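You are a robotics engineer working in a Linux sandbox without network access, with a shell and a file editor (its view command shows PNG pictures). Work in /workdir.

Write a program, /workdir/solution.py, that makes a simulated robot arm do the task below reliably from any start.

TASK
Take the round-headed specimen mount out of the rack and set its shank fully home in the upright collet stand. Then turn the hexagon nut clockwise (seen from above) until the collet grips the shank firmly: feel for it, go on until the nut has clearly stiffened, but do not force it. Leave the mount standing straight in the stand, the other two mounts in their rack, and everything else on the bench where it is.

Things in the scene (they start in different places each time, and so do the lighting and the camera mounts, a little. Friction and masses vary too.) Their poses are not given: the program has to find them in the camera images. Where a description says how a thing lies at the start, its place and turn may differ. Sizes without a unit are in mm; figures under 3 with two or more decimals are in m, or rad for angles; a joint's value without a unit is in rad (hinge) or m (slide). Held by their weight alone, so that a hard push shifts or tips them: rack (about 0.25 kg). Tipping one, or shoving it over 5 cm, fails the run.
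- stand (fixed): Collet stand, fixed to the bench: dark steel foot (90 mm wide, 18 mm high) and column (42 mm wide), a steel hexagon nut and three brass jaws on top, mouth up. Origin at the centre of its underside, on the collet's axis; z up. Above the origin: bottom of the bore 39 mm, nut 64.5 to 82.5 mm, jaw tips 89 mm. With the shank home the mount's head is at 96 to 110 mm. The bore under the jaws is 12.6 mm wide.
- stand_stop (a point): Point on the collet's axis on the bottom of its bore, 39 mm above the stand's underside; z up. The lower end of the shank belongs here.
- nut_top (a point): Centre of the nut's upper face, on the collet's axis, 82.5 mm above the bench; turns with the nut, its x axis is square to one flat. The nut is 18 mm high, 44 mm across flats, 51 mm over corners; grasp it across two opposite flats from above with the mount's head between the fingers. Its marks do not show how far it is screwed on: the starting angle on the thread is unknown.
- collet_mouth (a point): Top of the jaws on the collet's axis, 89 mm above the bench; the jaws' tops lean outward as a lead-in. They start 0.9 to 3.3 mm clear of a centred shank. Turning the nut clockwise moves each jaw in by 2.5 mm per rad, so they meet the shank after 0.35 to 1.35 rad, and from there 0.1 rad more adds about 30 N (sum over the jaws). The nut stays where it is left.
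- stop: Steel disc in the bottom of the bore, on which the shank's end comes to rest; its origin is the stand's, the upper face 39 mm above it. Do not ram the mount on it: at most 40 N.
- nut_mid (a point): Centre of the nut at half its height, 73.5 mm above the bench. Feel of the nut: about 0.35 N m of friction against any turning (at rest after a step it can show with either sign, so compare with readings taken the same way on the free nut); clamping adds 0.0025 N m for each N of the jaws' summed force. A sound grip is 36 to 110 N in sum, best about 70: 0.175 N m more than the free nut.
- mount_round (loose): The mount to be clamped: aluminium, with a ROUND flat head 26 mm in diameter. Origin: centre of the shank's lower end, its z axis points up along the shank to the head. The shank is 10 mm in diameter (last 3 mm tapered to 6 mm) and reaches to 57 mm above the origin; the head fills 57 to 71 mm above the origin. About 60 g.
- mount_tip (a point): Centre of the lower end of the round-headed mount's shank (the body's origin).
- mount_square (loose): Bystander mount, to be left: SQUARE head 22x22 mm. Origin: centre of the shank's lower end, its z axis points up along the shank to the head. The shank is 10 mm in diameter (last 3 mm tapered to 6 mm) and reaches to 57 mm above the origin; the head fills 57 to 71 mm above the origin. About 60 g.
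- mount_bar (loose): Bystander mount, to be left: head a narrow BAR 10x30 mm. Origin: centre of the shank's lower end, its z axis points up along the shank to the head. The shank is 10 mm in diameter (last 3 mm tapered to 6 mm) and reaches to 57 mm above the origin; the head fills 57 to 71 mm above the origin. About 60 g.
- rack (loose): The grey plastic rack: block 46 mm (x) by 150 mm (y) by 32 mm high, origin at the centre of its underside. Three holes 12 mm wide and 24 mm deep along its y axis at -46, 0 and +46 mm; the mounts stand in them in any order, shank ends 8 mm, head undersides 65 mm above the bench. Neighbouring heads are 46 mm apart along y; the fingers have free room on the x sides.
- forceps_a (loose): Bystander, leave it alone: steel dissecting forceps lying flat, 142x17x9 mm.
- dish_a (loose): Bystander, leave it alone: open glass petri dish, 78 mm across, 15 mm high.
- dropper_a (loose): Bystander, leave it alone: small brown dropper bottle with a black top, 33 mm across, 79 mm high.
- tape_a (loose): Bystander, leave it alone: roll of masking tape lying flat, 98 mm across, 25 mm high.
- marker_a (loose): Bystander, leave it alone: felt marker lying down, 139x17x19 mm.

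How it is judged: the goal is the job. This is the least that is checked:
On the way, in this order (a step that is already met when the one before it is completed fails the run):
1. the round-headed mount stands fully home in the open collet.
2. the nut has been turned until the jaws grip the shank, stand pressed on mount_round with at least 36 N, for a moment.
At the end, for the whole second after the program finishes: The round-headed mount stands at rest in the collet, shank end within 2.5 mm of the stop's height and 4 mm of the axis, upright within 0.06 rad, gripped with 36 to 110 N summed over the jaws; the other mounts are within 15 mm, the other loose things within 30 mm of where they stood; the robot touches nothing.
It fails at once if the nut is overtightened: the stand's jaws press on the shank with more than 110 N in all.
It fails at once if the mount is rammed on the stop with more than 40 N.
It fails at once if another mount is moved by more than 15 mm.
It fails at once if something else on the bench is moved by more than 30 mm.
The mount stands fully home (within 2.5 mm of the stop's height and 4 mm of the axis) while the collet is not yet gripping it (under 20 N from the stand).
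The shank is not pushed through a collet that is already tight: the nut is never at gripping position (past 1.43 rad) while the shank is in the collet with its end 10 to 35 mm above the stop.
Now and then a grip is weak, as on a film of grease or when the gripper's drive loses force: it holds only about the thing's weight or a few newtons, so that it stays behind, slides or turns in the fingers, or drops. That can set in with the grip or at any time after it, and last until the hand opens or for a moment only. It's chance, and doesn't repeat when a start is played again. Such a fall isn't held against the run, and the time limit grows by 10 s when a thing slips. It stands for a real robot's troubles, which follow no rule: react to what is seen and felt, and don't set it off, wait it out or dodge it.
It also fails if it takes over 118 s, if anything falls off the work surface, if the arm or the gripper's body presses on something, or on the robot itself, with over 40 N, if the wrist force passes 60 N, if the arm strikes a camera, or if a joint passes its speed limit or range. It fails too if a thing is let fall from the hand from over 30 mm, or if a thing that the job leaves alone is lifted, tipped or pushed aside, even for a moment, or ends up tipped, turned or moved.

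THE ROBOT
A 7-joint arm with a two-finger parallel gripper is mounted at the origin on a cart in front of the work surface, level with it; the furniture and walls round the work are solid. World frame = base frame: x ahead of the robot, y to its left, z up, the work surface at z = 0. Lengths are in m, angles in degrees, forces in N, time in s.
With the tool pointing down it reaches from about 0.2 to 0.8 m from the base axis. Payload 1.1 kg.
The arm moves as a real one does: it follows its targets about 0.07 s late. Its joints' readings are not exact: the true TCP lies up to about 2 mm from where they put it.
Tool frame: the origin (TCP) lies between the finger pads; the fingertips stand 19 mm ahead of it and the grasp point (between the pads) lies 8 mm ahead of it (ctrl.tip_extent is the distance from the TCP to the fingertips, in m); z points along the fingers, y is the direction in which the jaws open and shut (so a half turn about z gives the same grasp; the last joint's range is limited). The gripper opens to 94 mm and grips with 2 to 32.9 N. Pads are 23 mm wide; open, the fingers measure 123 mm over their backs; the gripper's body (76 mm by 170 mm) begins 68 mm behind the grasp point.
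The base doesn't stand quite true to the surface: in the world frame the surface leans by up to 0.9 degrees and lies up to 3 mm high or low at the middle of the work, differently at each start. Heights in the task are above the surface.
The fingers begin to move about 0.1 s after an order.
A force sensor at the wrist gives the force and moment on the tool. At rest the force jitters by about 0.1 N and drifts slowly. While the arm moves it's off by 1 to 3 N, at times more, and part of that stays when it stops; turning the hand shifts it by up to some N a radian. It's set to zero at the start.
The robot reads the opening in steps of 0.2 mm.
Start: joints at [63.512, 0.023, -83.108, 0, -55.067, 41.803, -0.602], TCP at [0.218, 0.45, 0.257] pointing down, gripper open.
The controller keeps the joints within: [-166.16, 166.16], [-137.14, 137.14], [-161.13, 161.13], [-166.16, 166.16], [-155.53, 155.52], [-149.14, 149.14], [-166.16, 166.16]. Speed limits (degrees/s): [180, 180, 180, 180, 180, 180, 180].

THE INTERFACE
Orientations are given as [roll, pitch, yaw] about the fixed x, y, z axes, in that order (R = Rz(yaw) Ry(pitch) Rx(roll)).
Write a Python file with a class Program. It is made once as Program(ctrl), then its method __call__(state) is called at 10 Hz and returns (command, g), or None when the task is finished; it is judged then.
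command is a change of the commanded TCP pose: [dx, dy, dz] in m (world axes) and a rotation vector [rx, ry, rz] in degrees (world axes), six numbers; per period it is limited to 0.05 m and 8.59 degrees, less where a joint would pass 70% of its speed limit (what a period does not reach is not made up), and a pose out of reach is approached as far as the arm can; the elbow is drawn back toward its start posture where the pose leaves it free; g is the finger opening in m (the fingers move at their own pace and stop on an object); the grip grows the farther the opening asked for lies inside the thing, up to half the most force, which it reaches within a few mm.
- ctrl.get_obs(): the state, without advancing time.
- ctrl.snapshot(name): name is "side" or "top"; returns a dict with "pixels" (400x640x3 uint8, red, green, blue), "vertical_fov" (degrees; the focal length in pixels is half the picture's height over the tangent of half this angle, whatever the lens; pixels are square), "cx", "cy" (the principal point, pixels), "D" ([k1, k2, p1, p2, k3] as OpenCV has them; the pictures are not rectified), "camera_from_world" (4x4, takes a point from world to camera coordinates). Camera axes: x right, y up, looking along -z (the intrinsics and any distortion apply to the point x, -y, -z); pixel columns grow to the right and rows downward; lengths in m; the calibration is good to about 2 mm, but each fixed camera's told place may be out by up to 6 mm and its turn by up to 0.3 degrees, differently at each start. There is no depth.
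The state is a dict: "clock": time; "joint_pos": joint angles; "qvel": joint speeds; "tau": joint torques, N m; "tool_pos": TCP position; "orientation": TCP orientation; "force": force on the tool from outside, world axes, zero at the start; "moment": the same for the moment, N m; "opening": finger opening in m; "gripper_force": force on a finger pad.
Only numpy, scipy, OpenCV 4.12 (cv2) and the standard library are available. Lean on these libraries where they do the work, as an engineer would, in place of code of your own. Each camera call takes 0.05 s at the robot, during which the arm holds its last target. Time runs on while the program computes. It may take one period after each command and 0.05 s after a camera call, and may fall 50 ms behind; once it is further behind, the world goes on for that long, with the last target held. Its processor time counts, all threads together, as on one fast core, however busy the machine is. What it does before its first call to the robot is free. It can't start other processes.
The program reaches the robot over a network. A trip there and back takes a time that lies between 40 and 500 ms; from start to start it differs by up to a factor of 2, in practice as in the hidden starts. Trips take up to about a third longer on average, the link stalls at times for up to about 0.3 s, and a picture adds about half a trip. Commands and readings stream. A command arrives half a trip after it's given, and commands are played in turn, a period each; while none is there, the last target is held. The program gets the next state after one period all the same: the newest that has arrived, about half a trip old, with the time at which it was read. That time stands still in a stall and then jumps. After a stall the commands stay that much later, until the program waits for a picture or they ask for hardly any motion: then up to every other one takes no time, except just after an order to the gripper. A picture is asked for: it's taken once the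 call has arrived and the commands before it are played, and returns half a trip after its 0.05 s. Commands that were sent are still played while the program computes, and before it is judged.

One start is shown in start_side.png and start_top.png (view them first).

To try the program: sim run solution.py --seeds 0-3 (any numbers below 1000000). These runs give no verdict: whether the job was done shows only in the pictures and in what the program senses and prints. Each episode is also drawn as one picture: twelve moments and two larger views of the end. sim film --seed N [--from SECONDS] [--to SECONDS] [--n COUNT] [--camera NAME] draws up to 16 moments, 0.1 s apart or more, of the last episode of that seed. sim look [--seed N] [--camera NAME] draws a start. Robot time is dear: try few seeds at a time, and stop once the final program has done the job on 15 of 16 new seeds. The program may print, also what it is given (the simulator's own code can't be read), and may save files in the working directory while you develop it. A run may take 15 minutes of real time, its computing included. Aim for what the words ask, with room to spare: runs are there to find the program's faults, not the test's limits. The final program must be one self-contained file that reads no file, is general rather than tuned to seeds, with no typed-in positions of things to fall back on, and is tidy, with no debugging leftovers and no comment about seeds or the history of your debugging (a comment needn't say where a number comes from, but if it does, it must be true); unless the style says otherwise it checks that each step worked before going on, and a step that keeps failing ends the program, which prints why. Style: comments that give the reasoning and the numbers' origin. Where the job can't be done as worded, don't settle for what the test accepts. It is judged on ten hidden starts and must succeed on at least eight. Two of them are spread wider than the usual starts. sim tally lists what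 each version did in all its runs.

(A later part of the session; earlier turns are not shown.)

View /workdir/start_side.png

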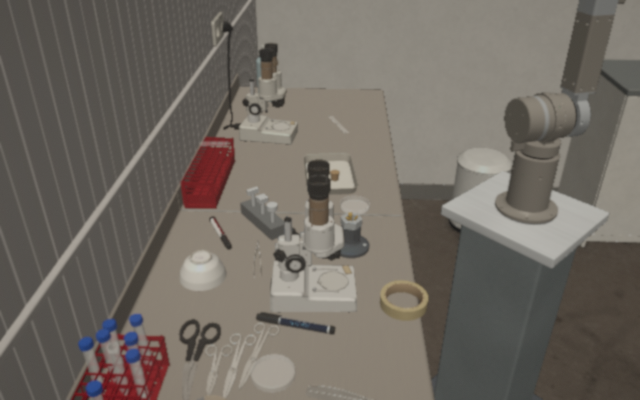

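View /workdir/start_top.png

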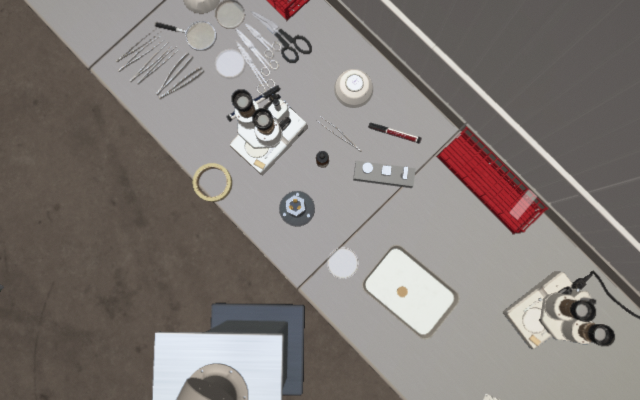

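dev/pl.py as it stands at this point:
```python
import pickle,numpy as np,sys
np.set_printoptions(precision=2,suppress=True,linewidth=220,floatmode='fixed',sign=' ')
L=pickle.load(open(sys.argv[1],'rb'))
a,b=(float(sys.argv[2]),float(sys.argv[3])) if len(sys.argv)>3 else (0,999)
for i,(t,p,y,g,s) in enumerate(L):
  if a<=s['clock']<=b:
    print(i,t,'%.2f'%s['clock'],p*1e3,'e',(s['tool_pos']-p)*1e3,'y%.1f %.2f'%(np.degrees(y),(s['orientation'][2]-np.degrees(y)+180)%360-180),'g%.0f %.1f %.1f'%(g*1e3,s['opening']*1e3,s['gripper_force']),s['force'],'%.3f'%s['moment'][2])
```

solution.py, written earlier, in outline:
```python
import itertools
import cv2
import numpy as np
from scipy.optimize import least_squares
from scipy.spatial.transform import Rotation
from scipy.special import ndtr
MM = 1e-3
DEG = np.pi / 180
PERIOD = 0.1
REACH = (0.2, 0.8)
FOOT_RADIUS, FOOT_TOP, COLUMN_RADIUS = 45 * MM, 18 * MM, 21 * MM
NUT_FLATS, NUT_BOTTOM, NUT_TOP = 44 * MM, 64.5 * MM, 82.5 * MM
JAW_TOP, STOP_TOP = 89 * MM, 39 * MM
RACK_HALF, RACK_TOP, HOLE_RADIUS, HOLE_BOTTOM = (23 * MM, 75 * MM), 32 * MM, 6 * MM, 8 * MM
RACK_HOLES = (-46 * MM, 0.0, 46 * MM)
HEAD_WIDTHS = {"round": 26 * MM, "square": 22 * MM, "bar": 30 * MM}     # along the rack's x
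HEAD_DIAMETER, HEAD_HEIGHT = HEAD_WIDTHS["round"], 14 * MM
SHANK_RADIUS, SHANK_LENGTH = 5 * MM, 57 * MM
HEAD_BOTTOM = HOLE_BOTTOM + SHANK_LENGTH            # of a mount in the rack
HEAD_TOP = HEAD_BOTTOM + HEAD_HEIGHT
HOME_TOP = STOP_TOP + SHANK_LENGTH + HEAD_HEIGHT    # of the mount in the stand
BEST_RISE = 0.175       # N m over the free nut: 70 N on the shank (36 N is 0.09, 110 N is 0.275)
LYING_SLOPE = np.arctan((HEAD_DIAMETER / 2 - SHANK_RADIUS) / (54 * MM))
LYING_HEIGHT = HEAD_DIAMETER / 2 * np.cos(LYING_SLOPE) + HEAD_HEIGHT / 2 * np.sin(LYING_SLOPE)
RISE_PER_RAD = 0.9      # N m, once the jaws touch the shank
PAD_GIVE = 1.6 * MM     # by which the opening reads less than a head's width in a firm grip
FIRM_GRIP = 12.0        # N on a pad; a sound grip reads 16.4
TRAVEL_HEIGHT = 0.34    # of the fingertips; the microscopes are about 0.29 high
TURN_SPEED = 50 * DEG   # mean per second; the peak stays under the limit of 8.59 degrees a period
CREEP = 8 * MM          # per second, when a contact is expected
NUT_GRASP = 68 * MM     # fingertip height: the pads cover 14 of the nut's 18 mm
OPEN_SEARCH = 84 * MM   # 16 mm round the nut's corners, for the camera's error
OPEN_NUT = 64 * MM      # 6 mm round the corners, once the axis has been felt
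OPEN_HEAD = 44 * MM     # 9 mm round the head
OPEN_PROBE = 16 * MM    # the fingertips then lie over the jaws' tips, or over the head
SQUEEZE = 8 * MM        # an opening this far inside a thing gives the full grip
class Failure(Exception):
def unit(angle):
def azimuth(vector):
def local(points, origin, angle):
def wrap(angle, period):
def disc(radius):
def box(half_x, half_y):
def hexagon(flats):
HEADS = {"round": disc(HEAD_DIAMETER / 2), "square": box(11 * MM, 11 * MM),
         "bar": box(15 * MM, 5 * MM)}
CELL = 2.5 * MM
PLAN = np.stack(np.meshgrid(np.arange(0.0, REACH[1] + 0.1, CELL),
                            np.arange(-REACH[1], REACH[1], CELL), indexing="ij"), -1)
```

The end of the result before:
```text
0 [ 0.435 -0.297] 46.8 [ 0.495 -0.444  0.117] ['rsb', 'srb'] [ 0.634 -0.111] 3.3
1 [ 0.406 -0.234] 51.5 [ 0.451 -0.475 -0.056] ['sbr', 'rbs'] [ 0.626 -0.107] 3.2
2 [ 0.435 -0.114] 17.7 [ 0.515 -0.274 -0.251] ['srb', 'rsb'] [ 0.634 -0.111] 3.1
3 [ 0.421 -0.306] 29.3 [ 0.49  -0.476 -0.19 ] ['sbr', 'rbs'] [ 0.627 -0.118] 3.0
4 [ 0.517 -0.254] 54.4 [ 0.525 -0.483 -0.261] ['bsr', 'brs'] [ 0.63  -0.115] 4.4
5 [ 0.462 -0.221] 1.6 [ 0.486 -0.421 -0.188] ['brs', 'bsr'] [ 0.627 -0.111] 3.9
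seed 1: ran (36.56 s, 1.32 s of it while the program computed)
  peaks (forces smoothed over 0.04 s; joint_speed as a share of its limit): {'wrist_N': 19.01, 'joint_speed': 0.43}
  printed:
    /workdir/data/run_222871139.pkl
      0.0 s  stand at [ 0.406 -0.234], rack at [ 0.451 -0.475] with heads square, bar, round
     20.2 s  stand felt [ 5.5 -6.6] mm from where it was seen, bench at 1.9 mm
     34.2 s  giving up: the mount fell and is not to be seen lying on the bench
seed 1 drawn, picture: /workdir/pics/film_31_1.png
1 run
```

```bash
cd /workdir; cat > dev/vs.py <<'E'
import pickle,sys,cv2,numpy as np
S=pickle.load(open(sys.argv[1],'rb'));a,b=S[0]['pixels'],S[-1]['pixels']
d=np.abs(a.astype(int)-b).max(-1)
f=lambda x:cv2.resize(x[100:330,220:470],None,fx=3.5,fy=3.5,interpolation=cv2.INTER_CUBIC)
cv2.imwrite('/workdir/pics/m.png',np.hstack([f(b[...,::-1]),f(np.dstack([np.clip(d*8,0,255).astype('u1')]*3))]))
E
python3 dev/vs.py data/shots_222871139.pkl
```

View /workdir/pics/m.png

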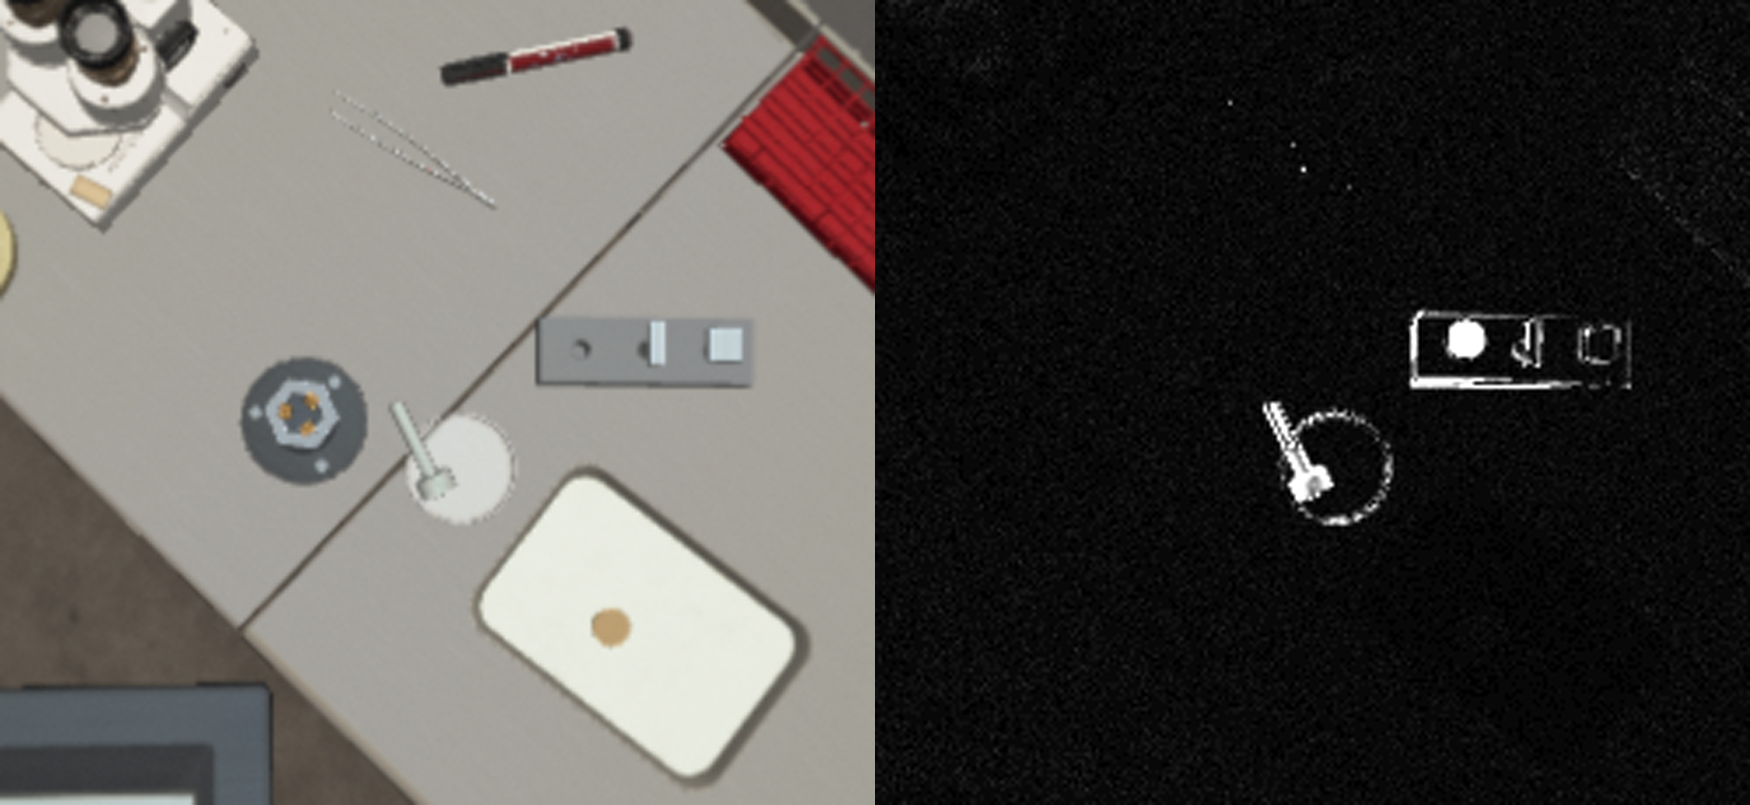

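```bash
cd /workdir; cat > dev/tl.py <<'E'
import sys,pickle;sys.path.insert(0,'/workdir')
from solution import *
import solution
of=Patch.fit
def fit(s,d,st):
    r=of(s,d,st);print('   fit',st.round(4),r[0].round(4),round(r[1],3));return r
Patch.fit=fit
S=pickle.load(open(sys.argv[1],'rb'));a,b=View(S[0]),View(S[-1])
s,n=find_stand(a);r,o=fit_rack(a,find_rack(a),itertools.permutations(HEADS))
full=o[0];taken=tuple(None if n=='round' else n for n in full)
r2,k=fit_rack(b,r,[full,taken]);print(k[0],(r2-r)*[1e3,1e3,57.3])
d=np.abs(a.image-b.image).max(-1,keepdims=True)
ch=View({**S[-1],'pixels':np.clip(d*5,0,100)})
print(find_lying_mount(ch,disc(.3)(PLAN-(s+r[:2])/2)<0))
E
python3 dev/tl.py data/shots_222871139.pkl
```

```text
   fit [ 0.4075 -0.235   0.9425  1.4661] [ 0.4064 -0.2344  0.8996  1.3988] 0.136
   fit [ 0.45   -0.475  -0.0873] [ 0.4508 -0.4755 -0.0542] 0.42
   fit [ 0.45   -0.475  -0.0873] [ 0.4508 -0.4755 -0.0548] 0.172
   fit [ 0.45   -0.475  -0.0873] [ 0.4508 -0.4755 -0.0533] 0.401
   fit [ 0.45   -0.475  -0.0873] [ 0.4509 -0.4754 -0.0557] 0.136
   fit [ 0.45   -0.475  -0.0873] [ 0.4508 -0.4757 -0.0548] 0.426
   fit [ 0.45   -0.475  -0.0873] [ 0.4508 -0.4757 -0.0561] 0.419
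   fit [ 0.4509 -0.4754 -0.0557] [ 0.4494 -0.4747 -0.0285] 0.412
   fit [ 0.4509 -0.4754 -0.0557] [ 0.4495 -0.4747 -0.0279] 0.172
('square', 'bar', None) [-1.44476953  0.70221092  1.59098007]
   fit [ 0.425  -0.6525  1.5708] [ 0.4251 -0.6599  1.5039] 0.974
Traceback (most recent call last):
  File "/workdir/dev/tl.py", line 14, in <module>
    print(find_lying_mount(ch,disc(.3)(PLAN-(s+r[:2])/2)<0))
          ~~~~~~~~~~~~~~~~^^^^^^^^^^^^^^^^^^^^^^^^^^^^^^^^^
  File "/workdir/solution.py", line 347, in find_lying_mount
    raise Failure("the mount fell and is not to be seen lying on the bench")
solution.Failure: the mount fell and is not to be seen lying on the bench
```

```bash
cd /workdir; python3 - <<'E'
import pickle,cv2,numpy as np
S=pickle.load(open('data/shots_222871139.pkl','rb'));a,b=S[0]['pixels'],S[-1]['pixels']
d=np.abs(a.astype(int)-b).max(-1)
cv2.imwrite('pics/m.png',np.vstack([b[...,::-1],np.dstack([np.clip(d*8,0,255).astype('u1')]*3)]))
E
python3 dev/pl.py data/run_222871139.pkl 24 30 | cut -c1-170
```

View /workdir/pics/m.png

```text
227 load_m/pick_f/lower 24.08 [ 459.04 -436.13   87.81] e [  0.40   0.37  10.00] y-273.2 -0.00 g44 44.0 0.0 [-1.13  1.06 -0.20] 0.027
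228 load_m/pick_f/lower 24.15 [ 459.04 -436.13   86.24] e [  0.40   0.35  10.00] y-273.2 -0.01 g44 44.0 0.0 [-1.42  1.38  0.45] 0.024
229 load_m/pick_f/lower 24.27 [ 459.04 -436.13   85.88] e [ 0.24  0.51  6.83] y-273.2 -0.01 g44 44.0 0.0 [-0.75  1.15  0.81] 0.020
230 load_m/pick_f/lower 24.38 [ 459.04 -436.13   85.88] e [ 0.19  0.55  4.29] y-273.2 -0.01 g44 44.0 0.0 [-1.29  1.32 -0.22] 0.027
231 load_m/pick_f/lower 24.48 [ 459.04 -436.13   85.88] e [ 0.18  0.58  2.86] y-273.2 -0.01 g44 44.0 0.0 [-0.86  1.46 -0.15] 0.021
232 load_m/pick_f/lower 24.58 [ 459.04 -436.13   85.88] e [ 0.35  0.42  1.81] y-273.2 -0.00 g44 44.0 0.0 [-1.02  1.45 -0.19] 0.020
233 load_m/pick_f/grip_h 24.68 [ 459.04 -436.13   85.88] e [ 0.23  0.51  0.83] y-273.2 -0.01 g44 44.0 0.0 [-0.88  1.55 -0.00] 0.009
234 load_m/pick_f/grip_h 24.79 [ 459.04 -436.13   85.88] e [ 0.24  0.48  0.69] y-273.2 -0.01 g18 44.0 0.0 [-0.93  1.48  0.08] 0.017
235 load_m/pick_f/grip_h 24.88 [ 459.04 -436.13   85.88] e [ 0.29  0.48  0.68] y-273.2 -0.00 g18 44.0 0.0 [-0.99  1.35  0.13] 0.014
236 load_m/pick_f/grip_h 24.98 [ 459.04 -436.13   85.88] e [ 0.31  0.45  0.68] y-273.2 -0.01 g18 44.0 0.0 [-0.98  1.39 -0.08] 0.021
237 load_m/pick_f/grip_h 25.08 [ 459.04 -436.13   85.88] e [ 0.33  0.43  0.68] y-273.2 -0.00 g18 44.0 0.0 [-0.77  1.53  0.18] 0.019
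238 load_m/pick_f/grip_h 25.18 [ 459.04 -436.13   85.88] e [ 0.36  0.41  0.68] y-273.2 -0.01 g18 42.6 0.0 [-0.94  1.49  0.10] 0.017
239 load_m/pick_f/grip_h 25.29 [ 459.04 -436.13   85.88] e [ 0.41  0.37  0.69] y-273.2 -0.01 g18 25.3 0.4 [-0.14  1.67  0.52] 0.023
240 load_m/pick_f/grip_h 25.38 [ 459.04 -436.13   85.88] e [ 0.39  0.36  0.70] y-273.2 -0.01 g18 24.4 16.4 [-0.99  1.44  0.22] 0.015
241 load_m/pick_f/grip_h 25.48 [ 459.04 -436.13   85.88] e [ 0.41  0.37  0.70] y-273.2 -0.01 g18 24.4 16.4 [-0.99  1.36  0.15] 0.034
242 load_m/pick_f/grip_h 25.57 [ 459.04 -436.13   85.88] e [ 0.41  0.36  0.70] y-273.2 -0.00 g18 24.4 16.4 [-1.01  1.45  0.24] 0.019
243 load_m/pick_f/move 25.68 [ 459.04 -436.13   87.02] e [ 0.41  0.34 -0.45] y-273.2 -0.00 g18 24.4 16.4 [-1.14  1.52  0.27] 0.025
244 load_m/pick_f/move 25.78 [ 459.04 -436.13   90.27] e [ 0.48  0.27 -3.70] y-273.2 -0.01 g18 24.4 16.5 [-1.06  1.58  0.39] 0.013
245 load_m/pick_f/move 25.88 [ 459.04 -436.13   95.14] e [ 0.48  0.28 -8.58] y-273.2 -0.01 g18 24.4 16.5 [-0.98  1.67  0.34] 0.025
246 load_m/pick_f/move 25.98 [ 459.04 -436.13  100.88] e [  0.48   0.27 -14.32] y-273.2 -0.01 g18 24.4 16.5 [-1.06  1.60  0.26] 0.021
247 load_m/pick_f/move 26.08 [ 459.04 -436.13  106.62] e [  0.34   0.43 -20.05] y-273.2 -0.01 g18 24.4 16.4 [-0.17  1.42  0.89] 0.023
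248 load_m/pick_f/move 26.18 [ 459.04 -436.13  111.49] e [ -0.03   0.79 -24.98] y-273.2 -0.00 g18 24.4 16.4 [-0.13  1.28  2.23] 0.031
249 load_m/pick_f/move 26.29 [ 459.04 -436.13  114.74] e [ -1.75   2.40 -27.11] y-273.2 -0.01 g18 24.4 16.4 [-0.60  0.76 -1.49] 0.016
250 load_m/pick_f/move 26.38 [ 459.04 -436.13  115.88] e [ -1.81   2.48 -23.68] y-273.2 -0.01 g18 24.4 16.4 [-1.41  0.96 -1.68] 0.019
251 load_m/pick_f/move 26.48 [ 459.04 -436.13  119.23] e [ -1.02   1.75 -18.56] y-273.2 -0.00 g18 24.4 16.4 [-1.29  1.80 -1.78] 0.026
252 load_m/pick_f/move 26.57 [ 459.04 -436.13  128.62] e [ -0.25   0.98 -20.66] y-273.2 -0.00 g18 24.4 16.4 [-1.63  1.32 -1.48] 0.015
253 load_m/pick_f/move 26.67 [ 459.04 -436.13  142.20] e [  0.22   0.54 -29.08] y-273.2 -0.00 g18 24.4 16.4 [-1.19  1.24 -0.65] 0.021
254 load_m/pick_f/move 26.77 [ 459.04 -436.13  157.26] e [  0.35   0.39 -41.10] y-273.2 -0.01 g18 24.4 16.4 [-1.15  0.93 -0.26] 0.024
255 load_m/pick_f/move 26.80 [ 459.04 -436.13  170.83] e [  0.32   0.44 -54.40] y-273.2 -0.01 g18 24.4 16.4 [-1.34  0.75 -0.54] 0.018
256 load_m/pick_f/move 26.98 [ 459.04 -436.13  180.23] e [ -0.43   1.19 -56.65] y-273.2 -0.00 g18 24.4 16.4 [-1.78  1.69 -0.84] 0.029
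257 load_m/pick_f/move 27.08 [ 459.04 -436.13  183.58] e [ -0.10   0.87 -46.56] y-273.2 -0.00 g18 24.4 16.4 [-1.51  1.23 -0.85] 0.015
258 load_m/pick_f/settle 27.19 [ 459.04 -436.13  183.58] e [  0.41   0.35 -29.42] y-273.2 -0.00 g18 24.4 16.4 [-1.12  1.70 -1.22] 0.025
259 load_m/pick_f/settle 27.28 [ 459.04 -436.13  183.58] e [  0.69   0.08 -15.68] y-273.2 -0.00 g18 24.4 16.4 [-1.83  1.18 -0.65] 0.017
260 load_m/pick_f/settle 27.39 [ 459.04 -436.13  183.58] e [ 0.82 -0.03 -3.65] y-273.2 -0.00 g18 24.4 16.4 [-1.28  2.09 -0.04] 0.029
261 load_m/pick_f/settle 27.48 [ 459.04 -436.13  183.58] e [ 0.83 -0.04  1.14] y-273.2 -0.00 g18 24.4 16.4 [-1.21  0.96 -0.61] 0.022
262 load_m/pick_f/settle 27.58 [ 459.04 -436.13  183.58] e [ 0.52  0.25  1.71] y-273.2 -0.00 g18 24.4 16.4 [-1.34  1.31 -0.96] 0.024
263 load_m/insert/cross_ 27.68 [ 458.22 -432.72  183.58] e [ 1.31 -3.13  1.71] y-273.2 -0.00 g18 24.4 16.4 [-1.27  1.04 -0.69] 0.028
264 load_m/insert/cross_ 27.79 [ 455.84 -422.90  183.58] e [  3.65 -12.93   1.70] y-273.2 -0.00 g18 24.4 16.4 [-1.15  1.17 -0.75] 0.030
265 load_m/insert/cross_ 27.88 [ 452.21 -407.85  183.58] e [  7.25 -27.95   1.70] y-273.2 -0.00 g18 24.4 16.4 [-0.99  1.24 -0.79] 0.033
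266 load_m/insert/cross_ 27.99 [ 447.75 -389.38  183.58] e [ 11.70 -46.41   1.72] y-273.2 -0.00 g18 24.4 16.4 [-1.10  1.29 -0.82] 0.032
267 load_m/insert/cross_ 28.08 [ 443.00 -369.74  183.58] e [ 16.19 -65.79   2.68] y-273.2 -0.13 g18 24.4 16.4 [-0.45  0.99 -0.64] 0.016
268 load_m/insert/cross_ 28.18 [ 438.54 -351.28  183.58] e [ 16.97 -79.87   2.64] y-273.2 -0.46 g18 24.4 16.4 [-1.71  1.02 -0.61] 0.023
269 load_m/insert/cross_ 28.29 [ 434.91 -336.22  183.58] e [ 15.75 -80.75   1.98] y-273.2 -0.57 g18 24.4 16.4 [-0.63  0.16 -0.93] 0.021
270 load_m/insert/cross_ 28.35 [ 432.54 -326.40  183.58] e [ 15.79 -80.81   2.15] y-273.2 -0.58 g18 24.4 16.4 [ 0.19  0.29 -1.28] 0.019
271 load_m/insert/cross_ 28.48 [ 431.71 -322.99  183.58] e [ 10.71 -58.74   2.72] y-273.2 -0.57 g18 24.4 16.4 [-0.13  1.24 -0.48] 0.024
272 load_m/insert/settle 28.58 [ 431.71 -322.99  183.58] e [  6.27 -39.52   3.03] y-273.2 -0.55 g18 24.4 16.4 [-0.74  0.38 -0.07] 0.017
273 load_m/insert/settle 28.65 [ 431.71 -322.99  183.58] e [  3.57 -27.94   3.20] y-273.2 -0.52 g18 24.4 16.4 [-1.66  0.05  0.16] 0.026
274 load_m/insert/settle 28.79 [ 431.71 -322.99  183.58] e [-0.20 -9.52  3.23] y-273.2 -0.43 g18 24.4 16.4 [-0.54  1.96  0.04] 0.027
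275 load_m/insert/settle 28.88 [ 431.71 -322.99  183.58] e [-0.80 -3.43  2.66] y-273.2 -0.29 g18 24.4 16.4 [-1.02  1.77 -0.08] 0.025
276 load_m/insert/settle 28.98 [ 431.71 -322.99  183.58] e [-0.40 -0.83  1.81] y-273.2 -0.16 g18 24.4 16.4 [-0.81  1.73 -1.24] 0.020
277 load_m/insert/settle 29.08 [ 431.71 -322.99  183.58] e [ 0.03 -0.36  1.79] y-273.2 -0.10 g18 24.4 16.4 [-0.68  1.34 -0.86] 0.013
278 load_m/insert/set_op 29.18 [ 431.71 -322.99  183.58] e [ 0.25 -0.10  1.80] y-273.2 -0.06 g40 24.4 16.4 [-0.90  1.75 -0.87] 0.010
279 load_m/insert/set_op 29.28 [ 431.71 -322.99  183.58] e [ 0.39  0.09  1.80] y-273.2 -0.03 g40 24.4 16.4 [-0.81  1.61 -1.05] 0.018
280 load_m/insert/set_op 29.38 [ 431.71 -322.99  183.58] e [ 0.47  0.20  1.79] y-273.2 -0.02 g40 24.4 16.4 [-0.91  1.57 -0.89] 0.015
281 load_m/insert/set_op 29.48 [ 431.71 -322.99  183.58] e [ 0.27  0.45  1.42] y-273.2 -0.01 g40 24.4 16.4 [-1.06  1.59 -0.84] 0.017
282 load_m/insert/set_op 29.58 [ 431.71 -322.99  183.58] e [ 0.09  0.64  1.08] y-273.2 -0.01 g40 25.9 0.0 [-0.77  1.47  0.02] 0.015
283 load_m/insert/set_op 29.68 [ 431.71 -322.99  183.58] e [ 0.09  0.63  1.10] y-273.2 -0.01 g40 37.4 0.0 [-0.64  1.54  0.05] 0.026
284 load_m/insert/set_op 29.78 [ 431.71 -322.99  183.58] e [ 0.10  0.64  1.08] y-273.2 -0.01 g18 39.6 0.0 [-0.86  1.49  0.14] 0.025
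285 load_m/insert/set_op 29.88 [ 431.71 -322.99  183.58] e [-0.06  0.44  1.09] y-273.2 -0.00 g18 40.0 0.0 [-0.78  1.48  0.08] 0.020
286 load_m/insert/set_op 29.99 [ 431.71 -322.99  183.58] e [-0.16  0.29  1.10] y-273.2 -0.00 g18 40.0 0.0 [-0.87  1.48  0.05] 0.031
```

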